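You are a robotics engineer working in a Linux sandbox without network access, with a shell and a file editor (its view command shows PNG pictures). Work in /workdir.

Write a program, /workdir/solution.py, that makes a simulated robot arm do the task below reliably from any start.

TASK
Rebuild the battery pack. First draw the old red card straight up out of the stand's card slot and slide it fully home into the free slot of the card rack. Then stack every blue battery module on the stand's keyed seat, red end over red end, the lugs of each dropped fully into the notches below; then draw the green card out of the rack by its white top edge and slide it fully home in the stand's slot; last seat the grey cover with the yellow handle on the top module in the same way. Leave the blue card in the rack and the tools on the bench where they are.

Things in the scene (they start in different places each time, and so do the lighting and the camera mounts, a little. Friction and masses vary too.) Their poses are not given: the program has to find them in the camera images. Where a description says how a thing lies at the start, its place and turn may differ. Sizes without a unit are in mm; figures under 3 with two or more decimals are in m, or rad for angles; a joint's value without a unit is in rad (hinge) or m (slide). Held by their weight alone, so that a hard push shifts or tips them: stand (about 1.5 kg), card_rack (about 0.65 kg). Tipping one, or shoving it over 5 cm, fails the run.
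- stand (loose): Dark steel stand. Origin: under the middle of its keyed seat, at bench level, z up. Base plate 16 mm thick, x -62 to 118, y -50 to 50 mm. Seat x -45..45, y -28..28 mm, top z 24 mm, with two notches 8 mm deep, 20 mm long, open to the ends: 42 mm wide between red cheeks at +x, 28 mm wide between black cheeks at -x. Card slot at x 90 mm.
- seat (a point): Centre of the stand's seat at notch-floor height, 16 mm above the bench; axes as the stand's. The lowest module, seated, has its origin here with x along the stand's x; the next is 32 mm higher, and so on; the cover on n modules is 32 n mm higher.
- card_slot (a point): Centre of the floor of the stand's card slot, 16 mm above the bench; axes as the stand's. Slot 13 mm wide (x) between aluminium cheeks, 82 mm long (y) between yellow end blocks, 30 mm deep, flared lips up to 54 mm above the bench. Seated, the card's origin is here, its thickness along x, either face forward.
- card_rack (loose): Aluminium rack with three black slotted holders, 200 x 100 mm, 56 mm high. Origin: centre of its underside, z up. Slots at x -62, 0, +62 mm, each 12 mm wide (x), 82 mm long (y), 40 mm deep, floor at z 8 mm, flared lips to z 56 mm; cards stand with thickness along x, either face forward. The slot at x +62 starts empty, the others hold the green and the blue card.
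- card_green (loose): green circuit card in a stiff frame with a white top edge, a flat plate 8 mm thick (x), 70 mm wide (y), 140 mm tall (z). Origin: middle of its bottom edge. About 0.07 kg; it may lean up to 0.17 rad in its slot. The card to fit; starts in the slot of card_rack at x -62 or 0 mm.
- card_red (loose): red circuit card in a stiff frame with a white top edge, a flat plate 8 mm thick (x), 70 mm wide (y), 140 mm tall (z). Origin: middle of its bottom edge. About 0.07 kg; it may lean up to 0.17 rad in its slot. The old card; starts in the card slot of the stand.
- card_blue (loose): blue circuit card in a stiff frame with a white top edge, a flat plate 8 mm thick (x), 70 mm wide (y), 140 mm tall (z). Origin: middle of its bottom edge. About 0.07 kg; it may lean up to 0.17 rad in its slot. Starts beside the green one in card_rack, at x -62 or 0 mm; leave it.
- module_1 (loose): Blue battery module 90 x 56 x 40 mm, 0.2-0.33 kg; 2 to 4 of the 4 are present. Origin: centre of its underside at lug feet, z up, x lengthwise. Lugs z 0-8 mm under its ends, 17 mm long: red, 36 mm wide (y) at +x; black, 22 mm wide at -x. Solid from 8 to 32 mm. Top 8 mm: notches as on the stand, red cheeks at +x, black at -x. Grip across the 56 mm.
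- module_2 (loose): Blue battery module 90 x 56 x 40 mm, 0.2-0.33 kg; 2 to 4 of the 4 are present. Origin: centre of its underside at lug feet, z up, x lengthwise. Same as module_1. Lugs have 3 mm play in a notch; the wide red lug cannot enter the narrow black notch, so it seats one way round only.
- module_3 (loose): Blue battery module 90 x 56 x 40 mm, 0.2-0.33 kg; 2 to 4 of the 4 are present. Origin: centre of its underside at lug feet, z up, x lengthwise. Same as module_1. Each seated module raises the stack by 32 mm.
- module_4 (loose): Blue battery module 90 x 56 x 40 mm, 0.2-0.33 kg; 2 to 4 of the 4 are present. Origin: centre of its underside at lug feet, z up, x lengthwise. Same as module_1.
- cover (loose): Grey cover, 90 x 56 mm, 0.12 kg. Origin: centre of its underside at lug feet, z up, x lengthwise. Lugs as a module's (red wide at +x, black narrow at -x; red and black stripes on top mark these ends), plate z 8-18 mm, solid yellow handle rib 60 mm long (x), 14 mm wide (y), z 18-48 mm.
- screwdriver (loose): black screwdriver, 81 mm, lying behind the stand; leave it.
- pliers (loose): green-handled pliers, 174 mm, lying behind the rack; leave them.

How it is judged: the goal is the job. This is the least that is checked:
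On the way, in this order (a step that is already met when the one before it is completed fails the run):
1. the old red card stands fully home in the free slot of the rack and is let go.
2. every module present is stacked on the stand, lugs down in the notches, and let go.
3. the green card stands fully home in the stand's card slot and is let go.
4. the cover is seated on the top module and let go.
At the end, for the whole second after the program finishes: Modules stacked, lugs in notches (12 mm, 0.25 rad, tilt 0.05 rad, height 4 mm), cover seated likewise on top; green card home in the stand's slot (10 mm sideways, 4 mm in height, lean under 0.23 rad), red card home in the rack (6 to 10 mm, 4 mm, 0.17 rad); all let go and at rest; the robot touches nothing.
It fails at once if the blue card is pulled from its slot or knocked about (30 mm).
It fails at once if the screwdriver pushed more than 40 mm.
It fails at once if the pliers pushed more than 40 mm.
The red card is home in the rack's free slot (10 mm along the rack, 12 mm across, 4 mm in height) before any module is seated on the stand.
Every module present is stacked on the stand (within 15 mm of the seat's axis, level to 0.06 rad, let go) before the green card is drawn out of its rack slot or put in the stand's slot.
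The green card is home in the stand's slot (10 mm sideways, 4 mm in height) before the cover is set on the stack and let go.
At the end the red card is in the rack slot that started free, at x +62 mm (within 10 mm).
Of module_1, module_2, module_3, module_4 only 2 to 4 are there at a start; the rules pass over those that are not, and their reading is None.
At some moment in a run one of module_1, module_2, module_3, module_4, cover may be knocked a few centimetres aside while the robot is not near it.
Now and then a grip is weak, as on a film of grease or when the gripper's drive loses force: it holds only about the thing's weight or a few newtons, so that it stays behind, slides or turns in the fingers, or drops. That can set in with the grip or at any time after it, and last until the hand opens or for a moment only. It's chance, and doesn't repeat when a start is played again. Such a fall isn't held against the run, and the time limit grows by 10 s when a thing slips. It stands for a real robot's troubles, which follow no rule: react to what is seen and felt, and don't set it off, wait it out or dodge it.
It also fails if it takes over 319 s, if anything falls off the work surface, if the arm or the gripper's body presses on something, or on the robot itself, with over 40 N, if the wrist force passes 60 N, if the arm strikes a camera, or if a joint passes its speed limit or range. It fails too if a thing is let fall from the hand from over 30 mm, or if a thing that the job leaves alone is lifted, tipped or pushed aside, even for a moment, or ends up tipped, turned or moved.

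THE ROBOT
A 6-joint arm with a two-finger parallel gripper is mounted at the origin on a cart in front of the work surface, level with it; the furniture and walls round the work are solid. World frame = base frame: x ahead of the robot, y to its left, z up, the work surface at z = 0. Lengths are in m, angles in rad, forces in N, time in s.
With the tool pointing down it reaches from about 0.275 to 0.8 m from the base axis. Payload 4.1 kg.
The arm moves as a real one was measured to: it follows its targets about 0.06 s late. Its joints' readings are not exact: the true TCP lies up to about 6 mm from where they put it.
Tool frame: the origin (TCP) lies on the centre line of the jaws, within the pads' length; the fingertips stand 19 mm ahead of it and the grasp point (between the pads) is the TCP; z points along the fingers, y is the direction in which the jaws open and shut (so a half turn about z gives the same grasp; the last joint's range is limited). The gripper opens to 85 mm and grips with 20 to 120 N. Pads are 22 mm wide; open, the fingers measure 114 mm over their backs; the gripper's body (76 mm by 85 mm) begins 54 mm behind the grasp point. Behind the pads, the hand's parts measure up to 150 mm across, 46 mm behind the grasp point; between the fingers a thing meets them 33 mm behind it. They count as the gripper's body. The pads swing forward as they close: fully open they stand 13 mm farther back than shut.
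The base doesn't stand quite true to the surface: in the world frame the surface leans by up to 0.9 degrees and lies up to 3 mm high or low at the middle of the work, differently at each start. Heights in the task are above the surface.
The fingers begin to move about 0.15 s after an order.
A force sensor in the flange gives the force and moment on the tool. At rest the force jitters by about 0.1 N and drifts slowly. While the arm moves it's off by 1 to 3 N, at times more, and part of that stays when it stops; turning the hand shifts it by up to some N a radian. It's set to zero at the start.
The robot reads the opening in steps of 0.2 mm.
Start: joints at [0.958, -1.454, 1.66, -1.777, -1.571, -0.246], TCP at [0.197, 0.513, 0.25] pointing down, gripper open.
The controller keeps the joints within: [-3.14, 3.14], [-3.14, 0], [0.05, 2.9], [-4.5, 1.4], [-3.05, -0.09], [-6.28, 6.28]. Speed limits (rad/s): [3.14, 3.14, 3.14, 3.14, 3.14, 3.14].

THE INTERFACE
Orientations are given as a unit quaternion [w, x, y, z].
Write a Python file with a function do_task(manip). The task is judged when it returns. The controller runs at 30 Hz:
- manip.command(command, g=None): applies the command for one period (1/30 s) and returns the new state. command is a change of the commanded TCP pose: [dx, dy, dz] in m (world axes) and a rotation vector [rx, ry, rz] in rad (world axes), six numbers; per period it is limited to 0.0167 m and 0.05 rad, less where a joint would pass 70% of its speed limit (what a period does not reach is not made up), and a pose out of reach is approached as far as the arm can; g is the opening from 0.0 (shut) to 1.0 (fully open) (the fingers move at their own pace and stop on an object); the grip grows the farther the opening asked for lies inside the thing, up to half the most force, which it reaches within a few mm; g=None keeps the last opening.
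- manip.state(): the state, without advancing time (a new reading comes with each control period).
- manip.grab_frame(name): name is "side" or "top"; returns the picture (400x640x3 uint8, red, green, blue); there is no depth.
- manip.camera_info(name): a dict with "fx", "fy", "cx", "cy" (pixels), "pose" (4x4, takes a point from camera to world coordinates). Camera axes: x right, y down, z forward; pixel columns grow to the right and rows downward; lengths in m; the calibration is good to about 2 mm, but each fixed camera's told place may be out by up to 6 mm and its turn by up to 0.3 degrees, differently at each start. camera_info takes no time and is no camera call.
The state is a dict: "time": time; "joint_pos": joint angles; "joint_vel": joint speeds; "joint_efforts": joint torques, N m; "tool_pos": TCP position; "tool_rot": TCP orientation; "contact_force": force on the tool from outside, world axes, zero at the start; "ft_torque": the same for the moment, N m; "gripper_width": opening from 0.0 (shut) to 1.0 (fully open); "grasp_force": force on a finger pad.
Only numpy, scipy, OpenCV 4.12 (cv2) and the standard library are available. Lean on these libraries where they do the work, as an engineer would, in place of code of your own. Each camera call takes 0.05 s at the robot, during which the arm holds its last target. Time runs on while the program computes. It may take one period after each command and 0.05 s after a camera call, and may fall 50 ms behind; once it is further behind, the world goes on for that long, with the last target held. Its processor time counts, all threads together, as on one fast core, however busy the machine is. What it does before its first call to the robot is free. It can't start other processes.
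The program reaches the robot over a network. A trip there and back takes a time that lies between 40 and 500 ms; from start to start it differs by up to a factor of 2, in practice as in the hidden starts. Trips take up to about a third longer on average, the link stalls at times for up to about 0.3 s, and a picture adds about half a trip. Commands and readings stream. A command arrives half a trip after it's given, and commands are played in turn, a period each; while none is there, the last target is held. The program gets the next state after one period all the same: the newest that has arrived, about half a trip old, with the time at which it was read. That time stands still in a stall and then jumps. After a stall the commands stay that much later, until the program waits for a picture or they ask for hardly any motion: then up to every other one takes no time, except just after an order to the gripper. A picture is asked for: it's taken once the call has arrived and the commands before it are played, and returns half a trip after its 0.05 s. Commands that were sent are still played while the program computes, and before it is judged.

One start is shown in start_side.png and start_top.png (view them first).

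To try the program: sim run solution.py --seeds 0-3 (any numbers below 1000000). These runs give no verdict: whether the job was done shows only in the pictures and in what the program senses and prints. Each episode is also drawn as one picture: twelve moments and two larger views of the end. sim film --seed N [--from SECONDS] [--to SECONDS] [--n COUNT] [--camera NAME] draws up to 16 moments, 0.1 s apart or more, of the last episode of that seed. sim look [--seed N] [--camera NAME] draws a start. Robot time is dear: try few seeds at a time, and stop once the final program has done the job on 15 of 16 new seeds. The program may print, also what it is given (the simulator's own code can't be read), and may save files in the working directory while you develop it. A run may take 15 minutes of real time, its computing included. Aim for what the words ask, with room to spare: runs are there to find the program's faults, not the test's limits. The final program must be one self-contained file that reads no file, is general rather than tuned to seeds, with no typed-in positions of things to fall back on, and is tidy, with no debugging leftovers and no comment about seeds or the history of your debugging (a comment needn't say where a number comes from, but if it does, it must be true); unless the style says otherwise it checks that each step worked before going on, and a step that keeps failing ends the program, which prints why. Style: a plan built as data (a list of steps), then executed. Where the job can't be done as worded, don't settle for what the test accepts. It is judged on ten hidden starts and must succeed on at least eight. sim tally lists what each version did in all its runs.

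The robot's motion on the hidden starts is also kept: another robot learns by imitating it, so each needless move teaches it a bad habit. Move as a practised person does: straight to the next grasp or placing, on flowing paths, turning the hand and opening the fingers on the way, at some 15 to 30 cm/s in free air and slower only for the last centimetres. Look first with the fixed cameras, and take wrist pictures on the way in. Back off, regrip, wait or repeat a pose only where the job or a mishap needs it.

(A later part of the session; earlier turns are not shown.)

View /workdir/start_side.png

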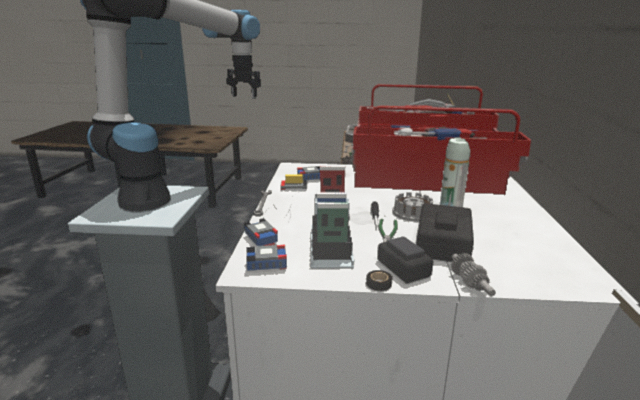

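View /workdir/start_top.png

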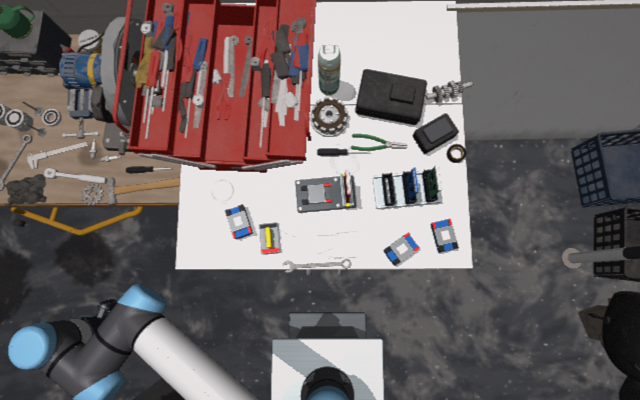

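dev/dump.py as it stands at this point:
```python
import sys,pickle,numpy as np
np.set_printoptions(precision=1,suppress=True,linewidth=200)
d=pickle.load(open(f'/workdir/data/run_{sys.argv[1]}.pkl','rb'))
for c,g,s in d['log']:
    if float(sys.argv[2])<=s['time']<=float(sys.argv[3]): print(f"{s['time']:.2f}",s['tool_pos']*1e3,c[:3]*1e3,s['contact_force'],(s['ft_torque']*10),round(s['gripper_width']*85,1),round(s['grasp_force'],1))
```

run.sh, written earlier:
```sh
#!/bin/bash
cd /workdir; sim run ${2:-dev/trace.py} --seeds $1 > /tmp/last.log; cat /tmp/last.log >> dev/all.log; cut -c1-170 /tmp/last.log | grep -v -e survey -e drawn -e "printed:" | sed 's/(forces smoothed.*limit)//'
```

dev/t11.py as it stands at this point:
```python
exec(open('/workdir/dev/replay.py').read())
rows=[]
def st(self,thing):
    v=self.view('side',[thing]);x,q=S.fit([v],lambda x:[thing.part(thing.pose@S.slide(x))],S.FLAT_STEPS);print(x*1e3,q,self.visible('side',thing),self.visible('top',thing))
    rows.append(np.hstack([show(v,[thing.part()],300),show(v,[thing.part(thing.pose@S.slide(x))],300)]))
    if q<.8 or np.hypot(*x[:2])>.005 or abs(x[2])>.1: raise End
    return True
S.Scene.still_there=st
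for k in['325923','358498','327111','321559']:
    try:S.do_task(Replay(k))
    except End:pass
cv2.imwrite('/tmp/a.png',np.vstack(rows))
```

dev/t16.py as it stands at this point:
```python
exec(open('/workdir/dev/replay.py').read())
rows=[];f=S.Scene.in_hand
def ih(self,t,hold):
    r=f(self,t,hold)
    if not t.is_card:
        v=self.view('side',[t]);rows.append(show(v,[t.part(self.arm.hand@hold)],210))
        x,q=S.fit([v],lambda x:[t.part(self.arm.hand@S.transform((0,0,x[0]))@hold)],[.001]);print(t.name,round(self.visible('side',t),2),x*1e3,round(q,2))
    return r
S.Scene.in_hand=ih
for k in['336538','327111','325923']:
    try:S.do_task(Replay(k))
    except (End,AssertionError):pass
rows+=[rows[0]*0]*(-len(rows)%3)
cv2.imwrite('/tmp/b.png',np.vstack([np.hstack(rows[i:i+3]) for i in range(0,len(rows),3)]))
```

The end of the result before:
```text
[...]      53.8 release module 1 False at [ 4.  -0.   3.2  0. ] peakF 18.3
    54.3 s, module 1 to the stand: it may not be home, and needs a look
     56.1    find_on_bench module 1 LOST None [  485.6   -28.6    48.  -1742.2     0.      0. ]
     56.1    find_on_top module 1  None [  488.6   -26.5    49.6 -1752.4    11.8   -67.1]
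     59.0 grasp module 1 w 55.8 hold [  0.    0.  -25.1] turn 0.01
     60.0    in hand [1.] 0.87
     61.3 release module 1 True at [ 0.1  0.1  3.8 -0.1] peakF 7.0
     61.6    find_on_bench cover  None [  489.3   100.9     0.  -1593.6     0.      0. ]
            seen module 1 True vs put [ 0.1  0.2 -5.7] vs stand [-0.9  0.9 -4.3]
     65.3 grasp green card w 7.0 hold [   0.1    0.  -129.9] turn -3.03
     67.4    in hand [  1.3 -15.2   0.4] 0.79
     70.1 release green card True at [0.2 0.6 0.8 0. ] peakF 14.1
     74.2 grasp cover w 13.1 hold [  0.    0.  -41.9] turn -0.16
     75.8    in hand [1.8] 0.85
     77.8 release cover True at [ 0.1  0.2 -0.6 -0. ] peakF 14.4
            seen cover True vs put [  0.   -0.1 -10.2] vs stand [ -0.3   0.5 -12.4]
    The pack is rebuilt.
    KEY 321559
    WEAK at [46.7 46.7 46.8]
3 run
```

```bash
cd /workdir; cp data/run_321559.pkl data/old/run_slips5.pkl; python3 dev/dump.py 321559 13.7 15.2 | awk 'NR%2==0' | cut -c1-140; python3 dev/dump.py 321559 46.3 47.0| awk 'NR%2==0'; cat > dev/t18.py <<'E'
exec(open('/workdir/dev/replay.py').read())
rows=[];f=S.Scene.in_hand;f0=S.fit;loud=[0]
def fit(*a,**k):
    r=f0(*a,**k)
    if loud[0]: print('     fit',r[0]*1e3,round(r[1],3),len(a[0]))
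    return r
S.fit=fit
def ih(self,t,hold):
    loud[0]=not t.is_card;print(round(self.arm.state['time'],1),'in hand');r=f(self,t,hold);loud[0]=0
    if not t.is_card: rows.append(show(self.view('side',[t]),[t.part(self.arm.hand@hold)],210))
    return r
S.Scene.in_hand=ih
ff=S.Scene.fit_freely
def fr(self,t):
    c=t.pose[:3,3]*1e3;q=ff(self,t);print('   free',c,'->',S.coordinates(t.pose,0)*1e3,round(q,3),round(self.visible('side',t),2));return q
S.Scene.fit_freely=fr
ft=S.Scene.find_on_top
def fot(self,t):
    print(round(self.arm.state['time'],1),'find');g=t.pose;rows.append(show(self.view('top',[t]),[t.part()],210))
    x,q=f0([self.view('top',[t])],lambda x:[t.part(S.transform((0,0,x[3]))@g@S.slide(x))],[.001,.001,.02,.005]);print('   flat+z',x*1e3,q)
    ft(self,t)
S.Scene.find_on_top=fot
try:S.do_task(Replay('321559'))
except (End,AssertionError):pass
rows+=[rows[0]*0]*(-len(rows)%3)
cv2.imwrite('/tmp/b.png',np.vstack([np.hstack(rows[i:i+3]) for i in range(0,len(rows),3)]))
E
export OMP_NUM_THREADS=1 OPENBLAS_NUM_THREADS=1; python3 dev/t18.py | grep -v " s, "
```

View /tmp/b.png

```text
13.76 [ 419.2 -233.2   20.2] [0. 0. 0.] [ 2.9 -4.5  0. ] [-2.8 -1.7 -2. ] 61.2 0.0
13.83 [ 419.4 -233.4   20.5] [0. 0. 0.] [ 2.4 -4.   1.1] [-0.5 -0.5 -2. ] 55.0 64.6
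13.90 [ 419.4 -233.4   20.4] [-0.  -0.   0.2] [ 2.5 -4.   4.4] [-1.  -1.  -2.1] 55.0 65.0
13.96 [ 419.4 -233.4   20.5] [-0.  -0.   0.9] [ 2.9 -4.3  3.8] [-1.8 -1.9 -1.8] 55.0 65.0
14.03 [ 419.3 -233.3   20.5] [0.  0.1 2.3] [ 3.2 -4.7 -2. ] [-3.2 -2.7 -2.2] 55.0 64.4
14.10 [ 419.  -233.1   21.6] [0.3 0.9 3.9] [ 2.3 -3.8 -3.4] [-2.6 -1.4 -2.1] 55.0 64.3
14.14 [ 419.  -233.    23.5] [0.7 2.3 5.2] [ 2.  -4.4 -3.3] [-3.2 -1.7 -2.2] 55.0 64.1
14.23 [ 419.3 -231.6   31.7] [1.3 4.2 5.9] [ 3.3 -4.7 -3. ] [-4.  -1.3 -2.1] 55.5 26.8
14.30 [ 420.4 -228.1   41.3] [1.8 5.7 6.1] [ 2.7 -4.8 -4.6] [-4.3 -0.7 -2.2] 54.7 71.0
14.37 [ 422.7 -221.1   52.7] [2.1 6.6 5.8] [ 2.8 -6.  -3.3] [-4.7 -1.4 -2.1] 54.7 71.0
14.43 [ 426.  -210.8   64.9] [2.3 7.2 4.6] [ 3.6 -5.6 -2.5] [-4.2 -1.1 -2.3] 54.7 71.0
14.49 [ 429.5 -199.9   75.5] [2.5 7.8 2.9] [ 2.6 -5.1 -1.9] [-3.7 -1.6 -2.1] 54.7 71.0
14.54 [ 432.8 -189.6   83.5] [2.7 8.4 1.3] [ 2.2 -5.5 -0.8] [-3.6 -1.3 -2.2] 54.7 71.0
14.63 [ 439.5 -169.    94.2] [2.8 8.8 0.3] [ 3.3 -5.6 -0.9] [-4.2 -1.6 -2.4] 54.7 71.1
14.70 [ 444.7 -152.5   97.9] [2.8 8.9 0.1] [ 2.7 -4.5 -1.5] [-3.7 -1.4 -2.4] 54.7 71.1
14.77 [ 450.1 -135.1   99.2] [2.8 8.9 0.1] [ 2.6 -4.3 -1.9] [-3.2 -1.6 -2.2] 54.7 71.1
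14.83 [ 455.6 -117.3   99.4] [2.8 8.9 0. ] [ 2.6 -5.8 -1.6] [-3.2 -1.7 -2.2] 54.7 71.1
14.89 [ 460.5 -101.7   99.5] [ 2.7  8.5 -0.6] [ 1.7 -5.6 -2.7] [-2.9 -1.2 -2.1] 54.7 71.1
14.96 [466.1 -83.9  99.4] [ 2.4  7.6 -2.1] [ 3.1 -4.5 -2.2] [-2.8 -1.7 -2.1] 54.7 71.1
15.03 [471.6 -66.5  99. ] [ 1.9  5.9 -3.6] [ 3.1 -3.4 -1.3] [-2.2 -1.7 -2.1] 54.7 71.1
15.09 [476.8 -50.5  96.4] [ 1.2  3.7 -4. ] [ 2.3 -2.4 -1.3] [-1.6 -1.8 -2.2] 54.7 71.1
15.16 [481.1 -37.1  90.7] [ 0.6  1.9 -3. ] [ 2.5 -3.1 -1.5] [-0.6 -1.9 -2.1] 54.7 71.1
46.37 [457.1 299.   24.1] [0. 0. 0.] [ 3.  -1.6  0.4] [-0.7 -1.9 -0.8] 62.5 0.0
46.42 [457.2 299.   24.3] [0. 0. 0.] [ 2.  -2.3  3. ] [-2.2  0.7 -0.9] 55.0 64.4
46.49 [457.3 299.   24.4] [-0.  -0.   0.2] [ 2.8 -1.9  3.2] [-1.3 -1.7 -0.9] 55.0 65.0
46.56 [457.3 299.   24.4] [-0.  -0.   0.9] [ 3.2 -1.8  2.8] [-0.7 -2.  -1.1] 55.0 65.0
46.63 [457.2 299.   24.5] [ 0.  -0.2  2.3] [ 3.2 -1.4 -2.3] [-0.7 -2.5 -1. ] 55.0 64.4
46.70 [456.9 298.9  25.5] [ 0.1 -1.   3.8] [ 3.  -2.3 -2.1] [-1.4 -2.1 -1. ] 55.6 12.3
46.75 [456.9 298.7  27.9] [ 0.  -0.3  1.3] [ 3.4 -0.1 -2.2] [ 1.2 -2.3 -1.1] 55.6 9.5
46.82 [456.9 297.8  33.7] [0. 0. 0.] [ 3.2 -1.1 -0.7] [ 0.7 -2.1 -0.9] 55.6 7.8
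46.90 [457.4 296.5  39.9] [0. 0. 0.] [ 3.9 -1.   0.6] [ 0.4 -2.6 -1.2] 55.6 6.2
46.96 [457.5 296.3  40.5] [0. 0. 0.] [ 4.  -0.6 -0.5] [ 0.8 -3.4 -1.2] 55.6 6.1
7.5 in hand
15.6 in hand
     fit [-6.42] 0.87 1
     fit [-6.68 -9.5 ] 0.867 1
20.2 find
   flat+z [ -0.22  -0.14 -11.88   6.31] 0.9103593230247498
   free [488.27 -23.66  14.  ] -> [  488.08   -23.05    17.4  -1759.93   -20.52   -15.62] 0.909 0.16
   free [487.54 -23.52  20.  ] -> [  487.1    -25.57    19.56 -1767.58   -93.06     3.19] 0.911 0.19
   free [472.28 -88.27  50.  ] -> [ 463.76  -93.15   48.86 1318.05 -113.82  148.59] 0.952 0.79
22.8 find
   flat+z [ 0.04  0.07 49.68 13.83] 0.821570634841919
   free [488.28 -23.66  14.  ] -> [  487.67   -20.23    21.55 -1753.5     58.69   -21.49] 0.932 0.21
   free [487.54 -23.52  20.  ] -> [  487.42   -19.94    24.39 -1752.59    65.28   -23.97] 0.933 0.24
   free [472.29 -88.26  50.  ] -> [ 481.08  -85.17   50.69 1336.33  128.01 -358.78] 0.711 0.74
26.6 in hand
     fit [-6.22] 0.821 1
     fit [ -8.92 -72.53] 0.882 1
31.3 find
   flat+z [ 1.29 -0.23 -2.36  4.91] 0.9400380253791809
   free [488.27 -23.66  14.  ] -> [  488.64   -20.48    18.92 -1740.98    91.44   -51.7 ] 0.943 0.18
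   free [487.54 -23.51  20.  ] -> [  487.82   -20.56    21.83 -1740.46    86.96   -39.88] 0.942 0.22
   free [472.28 -92.1   50.  ] -> [ 467.25  -96.19   45.6  1318.82 -158.11   61.26] 0.84 0.81
35.1 in hand
     fit [0.38] 0.8 1
42.5 find
   flat+z [1.32 0.04 5.11 4.48] 0.9065187573432922
   free [488.27 -23.66  14.  ] -> [  488.94   -20.82    15.6  -1734.32    77.4    -42.61] 0.906 0.15
   free [487.53 -23.51  20.  ] -> [  488.24   -20.9     19.44 -1734.05    71.13   -36.38] 0.907 0.19
   free [479.98 -92.1   50.  ] -> [ 491.51  -78.55   69.15 1542.07  322.58 -454.24] 0.802 0.74
50.0 in hand
     fit [4.75] 0.891 1
     fit [  -1.8  -161.78] 0.888 1
56.1 find
   flat+z [ -1.7   -0.83 -11.47   8.41] 0.955925703048706
   free [487.44 -26.58  52.  ] -> [  488.6    -26.5     49.55 -1752.43    11.78   -67.14] 0.958 0.45
   free [476.13 -95.96  50.  ] -> [ 479.28  -95.52   47.98 1338.77    6.36 -211.79] 0.745 0.89
   free [475.9 -95.8  52. ] -> [ 480.03  -95.32   48.79 1325.31    7.6  -246.36] 0.733 0.88
60.0 in hand
     fit [0.98] 0.874 1
67.4 in hand
75.8 in hand
     fit [1.78] 0.85 1
The pack is rebuilt.
```

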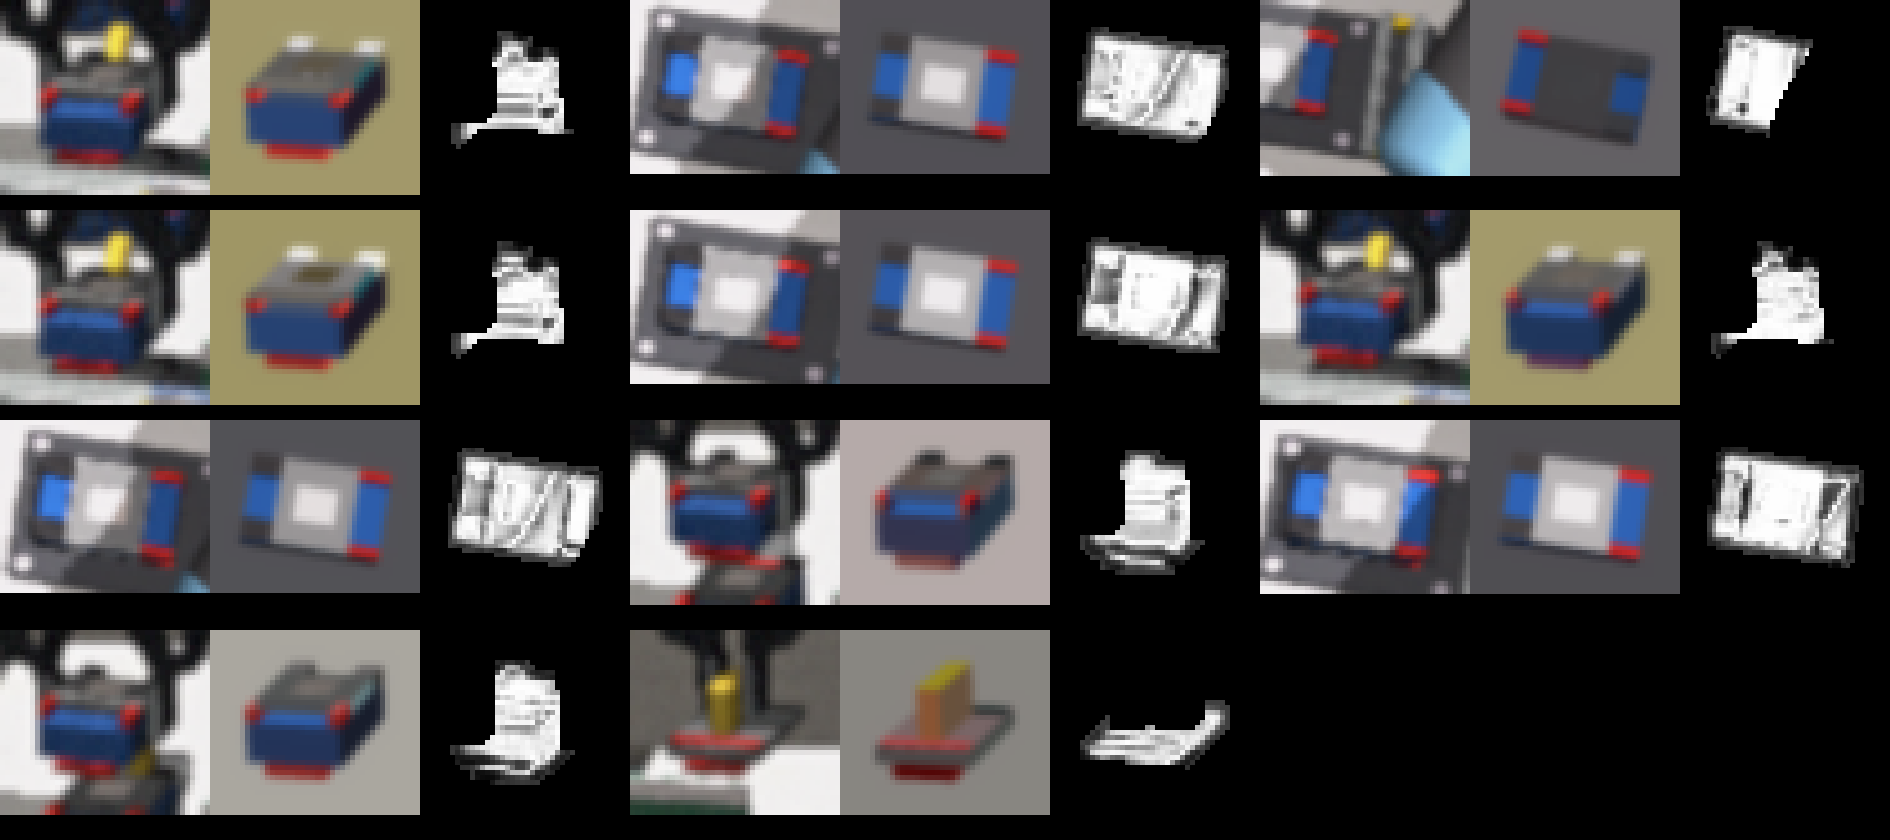

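```bash
cd /workdir && wc -l solution.py && sed -n 1,480p solution.py
```

```bash
cd /workdir && sed -n 480,960p solution.py
```

```bash
cd /workdir && sed -n 960,1500p solution.py
```

```bash
cd /workdir && cat dev/trace.py dev/alt.py dev/run.sh dev/replay.py dev/pics.py; ls data data/old; sim tally
```

```text
1466 solution.py
"""Rebuild the battery pack: red card to the rack, modules on the stand, green card in, cover on.

Things are found by fitting box models to the two fixed cameras' pictures. The cameras, the bench
and the arm's joints are calibrated against each other while the job runs, from the wrist as it
shows in those same pictures. Lengths are in m; tables and numbers written with MM are in mm.
"""
from dataclasses import dataclass
from functools import cache
from itertools import product

import cv2
import numpy as np
from scipy import fft
from scipy.ndimage import map_coordinates
from scipy.optimize import least_squares
from scipy.spatial import ConvexHull
from scipy.spatial.transform import Rotation

cv2.setNumThreads(1)

MM = 1e-3
PERIOD = 1 / 30


# ---------------------------------------------------------------- geometry

def transform(pos=(0, 0, 0), rotvec=(0, 0, 0)):
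    T = np.eye(4)
    T[:3, :3] = cv2.Rodrigues(np.array(rotvec, float))[0]
    T[:3, 3] = pos
    return T


def apply(T, points):
    return np.asarray(points, float) @ T[:3, :3].T + T[:3, 3]


def inverse(T):
    return np.linalg.inv(T)


def heading(T):
    return np.arctan2(T[1, 0], T[0, 0])


def wrap(angle):
    return (angle + np.pi) % (2 * np.pi) - np.pi


def blur(image, sigma):
    return cv2.GaussianBlur(image, (0, 0), sigma)


# ---------------------------------------------------------------- the arm's kinematics

UPPER_ARM, FOREARM, SHOULDER, WRIST_SIDE, WRIST_OUT, WRIST_TO_TCP = .425, .392, .163, .134, .1, .2544
LINKS = [transform((a, 0, d), (alpha, 0, 0)) for a, d, alpha in [
    (0, SHOULDER, np.pi / 2), (-UPPER_ARM, 0, 0), (-FOREARM, 0, 0),
    (0, WRIST_SIDE, np.pi / 2), (0, WRIST_OUT, -np.pi / 2), (0, WRIST_TO_TCP, 0)]]


def arm_frames(joints):
    """Denavit-Hartenberg frames from the base (0) over the wrist's centre (5) to the tool (6)."""
    frames = [transform(rotvec=(0, 0, np.pi))]
    for q, link in zip(joints, LINKS):
        frames.append(frames[-1] @ transform(rotvec=(0, 0, q)) @ link)
    frames[6] = frames[6] @ transform(rotvec=(0, 0, -np.pi / 2))
    return frames


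def arm_joints(pos, yaw=0.):
    """Joint angles that put the tool at pos, pointing down."""
    radius = np.hypot(pos[0], pos[1])
    base = np.arctan2(pos[1], pos[0]) - np.arcsin(WRIST_SIDE / radius)
    out, up = np.sqrt(radius ** 2 - WRIST_SIDE ** 2) - WRIST_OUT, pos[2] + WRIST_TO_TCP - SHOULDER
    elbow = np.arccos(np.clip((out ** 2 + up ** 2 - UPPER_ARM ** 2 - FOREARM ** 2) / (2 * UPPER_ARM * FOREARM), -1, 1))
    lift = -np.arctan2(up, out) - np.arctan2(FOREARM * np.sin(elbow), UPPER_ARM + FOREARM * np.cos(elbow))
    return np.array([base, lift, elbow, -np.pi / 2 - lift - elbow, -np.pi / 2, base - yaw])


# ---------------------------------------------------------------- box models of the things

PAINT = dict(bench=(235, 235, 235), red=(240, 50, 50), black=(60, 60, 64), blue=(48, 98, 188),
             grey=(160, 162, 172), white=(240, 240, 235), yellow=(245, 225, 45), steel=(92, 96, 104),
             aluminium=(215, 220, 225), cheek=(180, 185, 190), holder=(25, 25, 27), chip=(60, 60, 60),
             card_red=(190, 45, 45), card_green=(80, 170, 120), card_blue=(60, 110, 210))


class Model:
    """Painted boxes (x0, x1, y0, y1, z0, z1, paint), and the coarser blocks that the hand keeps clear of.

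    A paint has one label, and so one colour, for each of the six ways in which it can face.
    """
    CORNERS = np.array([[i, j, k] for i in (0, 1) for j in (2, 3) for k in (4, 5)])
    FACES = np.array([[0, 1, 3, 2], [4, 5, 7, 6], [0, 1, 5, 4], [2, 3, 7, 6], [0, 2, 6, 4], [1, 3, 7, 5]])
    OVERDRAW = np.array([-.3, .3, -.3, .3, 0, 0]) * MM      # by which a filled polygon comes out too large

    def __init__(self, boxes, blocks=None):
        self.bounds = np.array([box[:6] for box in boxes], float) * MM
        self.corners = (self.bounds - self.OVERDRAW)[:, self.CORNERS]
        self.low, self.high = self.bounds[:, ::2].min(0), self.bounds[:, 1::2].max(0)
        self.centre = (self.low + self.high) / 2
        whole = np.c_[self.low, self.high].reshape(1, 6)
        self.blocks = (whole if blocks is None else np.array(blocks) * MM)[:, self.CORNERS]
        self.paints = sorted({box[6] for box in boxes})
        self.drawn = np.array([np.arange(6) < (2 if box[6] == 'chip' else 6) for box in boxes])     # chips show on x faces only
        self.labels = np.array([6 * self.paints.index(box[6]) + np.arange(6) for box in boxes])

    def colours(self, T, overhead):
        """Rough colour of each label, with some light from all round and some from overhead."""
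        light = .5 + .5 * overhead * np.maximum(np.repeat(T[2, :3], 2) * np.tile([-1, 1], 3), 0)
        return np.vstack([np.outer(light, PAINT[paint]) for paint in self.paints])

    def polygons(self, T, camera):
        """The faces turned to the camera and their labels, in the order in which to paint them."""
        eye = (camera.pose[:3, 3] - T[:3, 3]) @ T[:3, :3]
        outside = (np.repeat(eye, 2) - self.bounds) * np.tile([-1, 1], 3)
        gap = np.maximum(outside, 0)
        order = np.lexsort((-gap[:, :4].sum(1), self.bounds[:, 4] if eye[2] > 0 else -self.bounds[:, 5]))
        facing = ((outside > 0) & self.drawn)[order]
        return camera.project(apply(T, self.corners))[:, self.FACES][order][facing], self.labels[order][facing]


def mirrored(x0, x1, y0, y1, z0, z1, paint):
    return [(x0, x1, y0, y1, z0, z1, paint), (x0, x1, -y1, -y0, z0, z1, paint)]


def keyed_top(z):
    return [(-25, 25, -28, 28, z, z + 8, 'grey'), *mirrored(25, 45, 21, 28, z, z + 8, 'red'),
            *mirrored(-45, -25, 14, 28, z, z + 8, 'black')]


def slot_boxes(x, half_gap, wall, lip, half_length, floor, rim, paint, end_paint):
    boxes = mirrored(x - half_gap, x + half_gap, 41, half_length, floor, rim + 3, end_paint)
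    for s in (-1, 1):
        boxes.append((*sorted((x + s * half_gap, x + s * wall)), -half_length, half_length, floor, rim, paint))
        boxes.append((*sorted((x + s * (half_gap + 1), x + s * lip)), -half_length, half_length, rim, rim + 8, paint))
    return boxes


def card_model(colour, bottom=0, sway=0):
    chips = [(-4, 4, *box, 'chip') for box in [(-26, -4, 83, 105), (11, 25, 84, 114), (-20, 20, 59, 71)]]
    return Model([(-4, 4, -35, 35, bottom, 127.5, 'card_' + colour), *chips, (-4, 4, -35, 35, 127.5, 140, 'white')],
                 blocks=[(-4 - sway, 4 + sway, -35, 35, bottom, 140)])


LUGS = [(28, 45, -18, 18, 0, 8, 'red'), (-45, -28, -11, 11, 0, 8, 'black')]
MODULE = Model([*LUGS, (-45, 45, -28, 28, 8, 32, 'blue'), *keyed_top(32), (-13.6, 13.6, -11.4, 11.4, 40, 40.4, 'white')])
COVER = Model([*LUGS, (-45, 45, -28, 28, 8, 18, 'grey'), (31, 43, -26, 26, 18, 18.4, 'red'),
               (-43, -31, -26, 26, 18, 18.4, 'black'), (-30, 30, -7, 7, 18.1, 48, 'yellow')],
              blocks=[(-45, 45, -28, 28, 0, 18), (-30, 30, -7, 7, 18, 48)])
STAND = Model([(-62, 118, -50, 50, 0, 16, 'steel'), *keyed_top(16),
               *mirrored(-56.6, -47.4, 35.4, 44.6, 16, 18, 'white'), *mirrored(57.4, 66.6, 35.4, 44.6, 16, 18, 'white'),
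               *slot_boxes(90, 6.5, 14.5, 16.5, 48.5, 16, 46, 'cheek', 'yellow')],
              blocks=[(-62, 118, -50, 50, 0, 18), (-45, 45, -28, 28, 16, 24), (73, 107, -49, 49, 16, 54)])
RACK = Model([(-100, 100, -50, 50, 0, 8, 'aluminium'), *mirrored(-100, 100, 46, 50, 8, 18, 'aluminium'),
              *[box for x in (-62, 0, 62) for box in slot_boxes(x, 6, 12.7, 14.3, 45, 8, 48, 'holder', 'holder')]])
CARD = {colour: card_model(colour) for colour in ('red', 'green', 'blue')}
IN_SLOT = {model: card_model(colour, 38, 14) for colour, model in CARD.items()}     # what shows of it, with room to lean


@cache
def hand_model(opening_mm):
    """The gripper in the hand frame: the tool frame turned over, so that z points up."""
    half, swing = opening_mm / 2, 13 * (max(opening_mm, 0) / 85) ** 2.6
    boxes = [*mirrored(-11, 11, half, half + 14.5, swing - 19, 25, 'holder'), *mirrored(-15, 15, half, half + 25, 25, 46, 'holder'),
             (-19, 19, -63 - .28 * half, 63 + .28 * half, 46, 100, 'holder'), (-38, 38, -43, 43, 54, 160, 'holder')]
    return Model(boxes, blocks=[box[:6] for box in boxes])


# ---------------------------------------------------------------- cameras and model fitting

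@dataclass
class Camera:
    focal: np.ndarray
    centre: np.ndarray
    pose: np.ndarray
    barrel: float = 0.

    def project(self, points):
        local = (np.asarray(points) - self.pose[:3, 3]) @ self.pose[:3, :3]
        flat = local[..., :2] / local[..., 2:]
        return flat * (1 + self.barrel * (flat ** 2).sum(-1, keepdims=True)) * self.focal + self.centre

    def hit(self, pixel, height):
        """The point at the given height that is seen at the pixel."""
        flat = (pixel - self.centre) / self.focal
        ray = self.pose[:3, :3] @ np.r_[flat / (1 + self.barrel * flat @ flat), 1]
        return self.pose[:3, 3] + ray * (height - self.pose[2, 3]) / ray[2]

    def depth(self, point):
        return (point - self.pose[:3, 3]) @ self.pose[:3, 2]


@dataclass
class View:
    """A picture, its camera, the pixels at which something else is in the way, and the share of overhead light."""
    image: np.ndarray
    camera: Camera
    hidden: np.ndarray
    overhead: float


FINE = 4        # rendered samples across a pixel
OPPONENT = np.array([[.2, .2, .2], [.7, -.7, 0], [-.4, -.4, .8]], np.float32)


def opponent(rgb):
    """Lightness, red-green and blue-yellow, weighted so that shadows count for little."""
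    return rgb.astype(np.float32) @ OPPONENT.T


def render(parts, camera, corner, size):
    """Oversampled label picture of a window; parts are (model, pose), the farthest first."""
    canvas = np.zeros((size[1] * FINE, size[0] * FINE), np.uint8)
    first = 1
    for model, T in parts:
        quads, labels = model.polygons(T, camera)
        for quad, label in zip(np.rint(((quads - corner + .5) * FINE - .5) * 16).astype(np.int32), labels):
            cv2.fillConvexPoly(canvas, quad, int(first + label), cv2.LINE_8, 4)
        first += 6 * len(model.paints)
    return canvas


def rough_colours(parts, overhead=1.):
    return np.vstack([PAINT['bench'], *[model.colours(T, overhead) for model, T in parts]]).astype(np.float32)


def coloured(labels, colours):
    table = np.zeros((256, 1, 3), np.uint8)
    table[:len(colours), 0] = np.clip(colours, 0, 255)
    fine = cv2.LUT(cv2.merge([labels] * 3), table)
    return blur(cv2.resize(fine, None, fx=1 / FINE, fy=1 / FINE, interpolation=cv2.INTER_AREA).astype(np.float32), .75)


def window_round(parts, camera, margin, shape):
    pixels = np.vstack([camera.project(apply(T, model.corners)).reshape(-1, 2) for model, T in parts])
    limit = np.array(shape[1::-1])
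    low = np.clip(np.floor(pixels.min(0)) - margin, 0, limit - 8).astype(int)
    high = np.clip(np.ceil(pixels.max(0)) + margin + 1, low + 8, limit).astype(int)
    return low, tuple(high - low), np.s_[low[1]:high[1], low[0]:high[0]]


def share_in_view(parts, camera, hidden):
    corner, size, window = window_round(parts, camera, 1, hidden.shape)
    inside = render(parts, camera, corner, size)[::FINE, ::FINE] > 0
    return (inside & ~hidden[window]).sum() / max(inside.sum(), 1)


def best_shift(view, parts, reach):
    """Whole-pixel shift, within reach, at which the parts match the picture best."""
    corner, size, window = window_round(parts, view.camera, 1, view.image.shape)
    labels = render(parts, view.camera, corner, size)
    mask = ((labels[FINE // 2::FINE, FINE // 2::FINE] > 0) & ~view.hidden[window]).astype(np.float32)
    area = cv2.getRectSubPix(view.image, (size[0] + 2 * reach, size[1] + 2 * reach), tuple(corner + (np.array(size) - 1) / 2))
    scores = cv2.matchTemplate(opponent(area), opponent(coloured(labels, rough_colours(parts, view.overhead))), cv2.TM_CCOEFF_NORMED, mask=mask)
    return np.array(cv2.minMaxLoc(np.nan_to_num(scores, posinf=0))[3]) - reach


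class Patch:
    """The piece of a view round some parts, for comparing with their rendering."""

    def __init__(self, view, parts):
        self.camera = view.camera
        self.corner, self.size, window = window_round(parts, view.camera, 6, view.image.shape)
        self.seen = blur(view.image[window].astype(np.float32), .6)
        self.free = ~view.hidden[window]
        self.rough = rough_colours(parts, view.overhead)
        self.cell = np.arange(self.size[1] * FINE)[:, None] // FINE * self.size[0] + np.arange(self.size[0] * FINE) // FINE
        self.trust = np.ones(self.free.shape, np.float32)
        self.shade = np.ones(self.free.shape, np.float32)
        self.match = 0.

    def labels(self, parts):
        return render(parts, self.camera, self.corner, self.size)

    def compare(self, parts):
        """Estimates the faces' colours and the background; returns those colours, the error picture and its weights."""
        labels, shape, pixels = self.labels(parts), self.free.shape, self.free.size
        used = np.union1d([0, 1], np.flatnonzero(np.bincount(labels.ravel())))
        index = np.zeros(256, int)
        index[used] = np.arange(len(used))
        share = np.bincount((self.cell * len(used) + index[labels]).ravel(), minlength=pixels * len(used))
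        share = blur(share.reshape(*shape, -1).astype(np.float32) / FINE ** 2, .75)
        outside, faces, used = share[..., 0], share[..., 1:], used[1:]
        weight = self.free * cv2.dilate((outside < .5).astype(np.float32), np.ones((3, 3))) * (.25 + .75 * (1 - outside) ** 4)
        if weight.sum() < 20:
            self.match = 0.
            return self.rough, np.zeros_like(self.seen), weight
        clear = (outside > .93) * self.free + np.float32(1e-4)
        ground = blur(self.seen * clear[..., None], 1.2) / blur(clear, 1.2)[..., None]
        own = self.seen - outside[..., None] * ground
        lit = faces * self.shade[..., None]
        weighted = (lit * (weight * self.trust)[..., None]).reshape(pixels, -1).T
        colours = self.rough.copy()
        colours[used] = np.linalg.solve(weighted @ lit.reshape(pixels, -1) + .05 * np.eye(len(used)),
                                        weighted @ own.reshape(pixels, 3) + .05 * self.rough[used])
        colours[0] = np.average(ground, (0, 1), weight * outside + 1e-6)
        even = faces @ colours[used]
        self.shade = np.clip((blur(own.sum(-1) * weight, 3) + 5) / (blur(even.sum(-1) * weight, 3) + 5), .5, 1.5)
        error = opponent(own - self.shade[..., None] * even)
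        miss = np.linalg.norm(error, axis=-1)
        self.trust = 1 / (1 + (miss / max(20, 2.5 * np.median(miss[weight > 0]))) ** 2)
        a, b = [(c - np.average(c, (0, 1), weight)) * np.sqrt(weight)[..., None]
                for c in (opponent(self.seen), opponent(faces @ self.rough[used] + outside[..., None] * ground))]
        self.match = float((a * b).sum() / np.sqrt((a * a).sum() * (b * b).sum() + 1e-9))
        return colours, error, weight * self.trust


def match(view, parts):
    """Correlation of the picture with the parts in their rough colours."""
    patch = Patch(view, parts)
    patch.compare(parts)
    return patch.match


def fit(views, build, steps, start=None, rounds=8):
    """Adjusts x until the parts build(x) look as in the views; returns x and the worst view's match."""
    steps = np.array(steps, float)
    x = np.zeros(len(steps)) if start is None else np.array(start, float)
    patches = [Patch(view, build(x)) for view in views]
    for _ in range(rounds):
        normal, pull = 300 * np.eye(len(x)), np.zeros(len(x))
        for patch in patches:
            colours, error, weight = patch.compare(build(x))
            slopes = np.stack([opponent(coloured(patch.labels(build(x + d)), colours) - coloured(patch.labels(build(x - d)), colours)).ravel() / 2
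                               for d in np.diag(steps)])
            weighted = slopes * np.repeat(weight, 3)
            normal += weighted @ slopes.T
            pull += weighted @ error.ravel()
        move = np.linalg.solve(normal, pull)
        x += np.clip(1.3 * move, -2, 2) * steps
        if np.abs(move).max() < .06:
            break
    return x, min(patch.match for patch in patches)


CELL, MAP_SHAPE, MAP_CORNER = 4 * MM, (128, 288), (.27, -.576)       # a map of what the arm can reach
YAWS = np.arange(36) * np.pi / 18


@cache
def templates(model, tipped=(0., 0., 0.)):
    """Spectra of the model's look from above and of its outline, for each of the YAWS."""
    far = 50.
    camera = Camera(np.full(2, far / CELL), np.array(MAP_SHAPE[::-1]) // 2, transform((0, 0, far), np.pi * np.sqrt([.5, .5, 0])))
    looks, masks = [], []
    for yaw in YAWS:
        parts = [(model, transform(rotvec=(0, 0, yaw)) @ transform(rotvec=tipped) @ transform(-model.centre))]
        labels = render(parts, camera, 0, MAP_SHAPE[::-1])
        mask = cv2.dilate((labels[FINE // 2::FINE, FINE // 2::FINE] > 0).astype(np.float32), np.ones((3, 3)))
        look = opponent(coloured(labels, rough_colours(parts)))
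        look = (look - look[mask > 0].mean(0)) * mask[..., None]
        looks.append(np.moveaxis(look / np.linalg.norm(look), -1, 0))
        masks.append(mask)
    masks = np.array(masks[:len(YAWS) // 2])
    return *[fft.rfft2(fft.ifftshift(a, (-2, -1))).conj() for a in (np.array(looks), masks)], masks.sum((1, 2))[:, None, None]


def search(image, camera, model, height, count, tipped=(0., 0., 0.)):
    """The best few places (x, y, yaw) of the model's centre on the map, by normalised correlation."""
    cells = np.array([[0, 0], [MAP_SHAPE[1], 0], MAP_SHAPE[::-1], [0, MAP_SHAPE[0]]], np.float32)
    pixels = camera.project(np.c_[MAP_CORNER + CELL * cells[:, ::-1], np.full(4, height)]).astype(np.float32)
    plan = cv2.warpPerspective(blur(image, .7), cv2.getPerspectiveTransform(pixels, cells), MAP_SHAPE[::-1])
    plan = np.moveaxis(opponent(plan), -1, 0)
    looks, masks, area = templates(model, tipped)
    spectrum = fft.rfft2(plan)
    spread = fft.irfft2(masks * fft.rfft2((plan ** 2).sum(0))) - (fft.irfft2(masks[:, None] * spectrum) ** 2).sum(1) / area
    scores = fft.irfft2((looks * spectrum).sum(1)) / np.tile(np.sqrt(np.maximum(spread, 100 * area)), (2, 1, 1))
    best, found = scores.max(0), []
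    for _ in range(count):
        _, score, _, (column, row) = cv2.minMaxLoc(best)
        found.append((score, *(MAP_CORNER + CELL * np.array([row, column])), YAWS[scores[:, row, column].argmax()]))
        cv2.circle(best, (column, row), int(40 * MM / CELL), -1, -1)
    return found


# ---------------------------------------------------------------- marks on the wrist

AROUND = np.linspace(0, 2 * np.pi, 60, endpoint=False)
CAP_TOP, BAND_TOP, BAND_BOTTOM = 53, -53.1, -98.7        # heights above the wrist's centre


def ring(radius, height, angles=AROUND):
    return np.c_[radius * np.cos(angles), radius * np.sin(angles), -height * np.ones(len(angles))] * MM


def cap_outline(camera, wrist):
    """Points and outward normals of the outline of the wrist's blue cap."""
    points = np.vstack([ring(33.9, CAP_TOP), ring(35.9, CAP_TOP - 5.3), ring(36.9, CAP_TOP - 42 + 25.5 * np.sin(AROUND))])
    pixels, normals = camera.project(apply(wrist, points)), np.c_[np.cos(AROUND), np.sin(AROUND)]
    return pixels[(pixels @ normals.T).argmax(0)], normals


def band_outline(camera, wrist):
    """Points and dark-to-light normals of the silver band's edges and of the dark flanks above and below it."""
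    eye = apply(inverse(wrist), camera.pose[:3, 3])
    facing, flank = np.arctan2(eye[1], eye[0]), np.arccos(37 * MM / np.hypot(*eye[:2]))
    arc = facing + np.linspace(-.8, .8, 12)
    heights = np.tile(np.r_[BAND_TOP + np.linspace(5, 12, 5), BAND_BOTTOM - np.linspace(6, 22, 10)], 2)
    sides = facing + np.repeat([-flank, flank], len(heights) // 2)
    points, lighter = [camera.project(apply(wrist, np.vstack([
        ring(38, BAND_TOP - d, arc), ring(38, BAND_BOTTOM + d, arc), ring(37 + d, heights, sides)]))) for d in (0, 1)]
    return points, (lighter - points) / np.linalg.norm(lighter - points, axis=1, keepdims=True)


def outline_shift(channel, points, normals, reach):
    """The shift that puts the outline on edges where the channel rises along the normals, or None."""
    def rise(at, half):
        ahead, behind = [map_coordinates(channel, np.moveaxis((at + s * normals)[..., ::-1], -1, 0), order=1, mode='nearest')
                         for s in (half, -half)]
        return ahead - behind

    shifts = np.stack(np.meshgrid(*[np.arange(-reach, reach + 1.)] * 2), -1).reshape(-1, 1, 2)
    shift = shifts[np.clip(rise(points + shifts, 1), -25, 25).sum(1).argmax(), 0]
    along = np.arange(-2.5, 2.6, .25)[:, None]
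    for _ in range(2):
        slope = rise(points + shift + along[..., None] * normals, .6)
        peak = np.maximum(slope - .6 * slope.max(0), 0) + 1e-9
        offset = (peak * along).sum(0) / peak.sum(0)
        good = (slope.max(0) > 6) & (np.abs(offset) < 1.8)
        if good.mean() < .6:
            return None
        result = least_squares(lambda s: (normals @ s - offset)[good], [0, 0], lambda s: normals[good], loss='cauchy', f_scale=.4)
        shift = shift + result.x
    return shift if (np.abs(result.fun) < .7).sum() > .6 * len(points) else None


# ---------------------------------------------------------------- calibration

JOINT_OFFSETS = np.array([-6.1, -1., 3.6, -10., -.5, 0.]) * 1e-3       # measured from pictures of the wrist
TURN_OVER = transform(rotvec=(np.pi, 0, 0))


class Calibration:
    """Kalman filter over the errors of the two cameras, the bench and the joints.

    Everything is expressed in the bench frame: the world frame shifted and tilted onto the surface.
    """
    SPREAD = np.r_[np.tile([2.5e-3] * 3 + [2.3e-3] * 3 + [2e-3], 2), 2e-3, 7e-3, 7e-3, [1.5e-3] * 6]
    PIVOT = transform((.5, 0, 0))

    def __init__(self, manip):
        self.told = {name: manip.camera_info(name) for name in ('top', 'side')}
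        self.errors = np.zeros(len(self.SPREAD))
        self.covariance = np.diag(self.SPREAD ** 2)

    def world(self):
        """Pose of the world frame."""
        lift, roll, pitch = self.errors[14:17]
        return self.PIVOT @ transform((0, 0, lift), (roll, pitch, 0)) @ inverse(self.PIVOT)

    def camera(self, name):
        told, errors = self.told[name], self.errors[:7] if name == 'top' else self.errors[7:14]
        return Camera(np.array([told['fx'], told['fy']]) * (1 + errors[6]), np.array([told['cx'], told['cy']]),
                      self.world() @ np.asarray(told['pose']) @ transform(errors[:3], errors[3:6]))

    def frames(self, joints):
        """The arm's true frames at the given joint readings."""
        return self.world() @ np.array(arm_frames(joints + JOINT_OFFSETS + self.errors[17:]))

    def hand(self, joints):
        return self.frames(joints)[6] @ TURN_OVER

    def command_for(self, hand):
        """The pose that the controller must be given to bring the hand to this one."""
        joints = arm_joints(hand[:3, 3], heading(hand))
        return arm_frames(joints)[6] @ inverse(self.frames(joints)[6]) @ hand

    def update(self, residual, noise):
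        """Takes in a measurement, given as a function that should return zero, unless it is implausible."""
        errors, miss, slopes = self.errors, np.atleast_1d(residual()), []
        for nudge in 1e-5 * np.eye(len(errors)):
            self.errors = errors + nudge
            slopes.append((np.atleast_1d(residual()) - miss) / 1e-5)
        self.errors, slopes = errors, np.array(slopes).T
        information = np.linalg.inv(slopes @ self.covariance @ slopes.T + noise ** 2 * np.eye(len(miss)))
        if miss @ information @ miss < 25:
            gain = self.covariance @ slopes.T @ information
            self.errors = errors - gain @ miss
```

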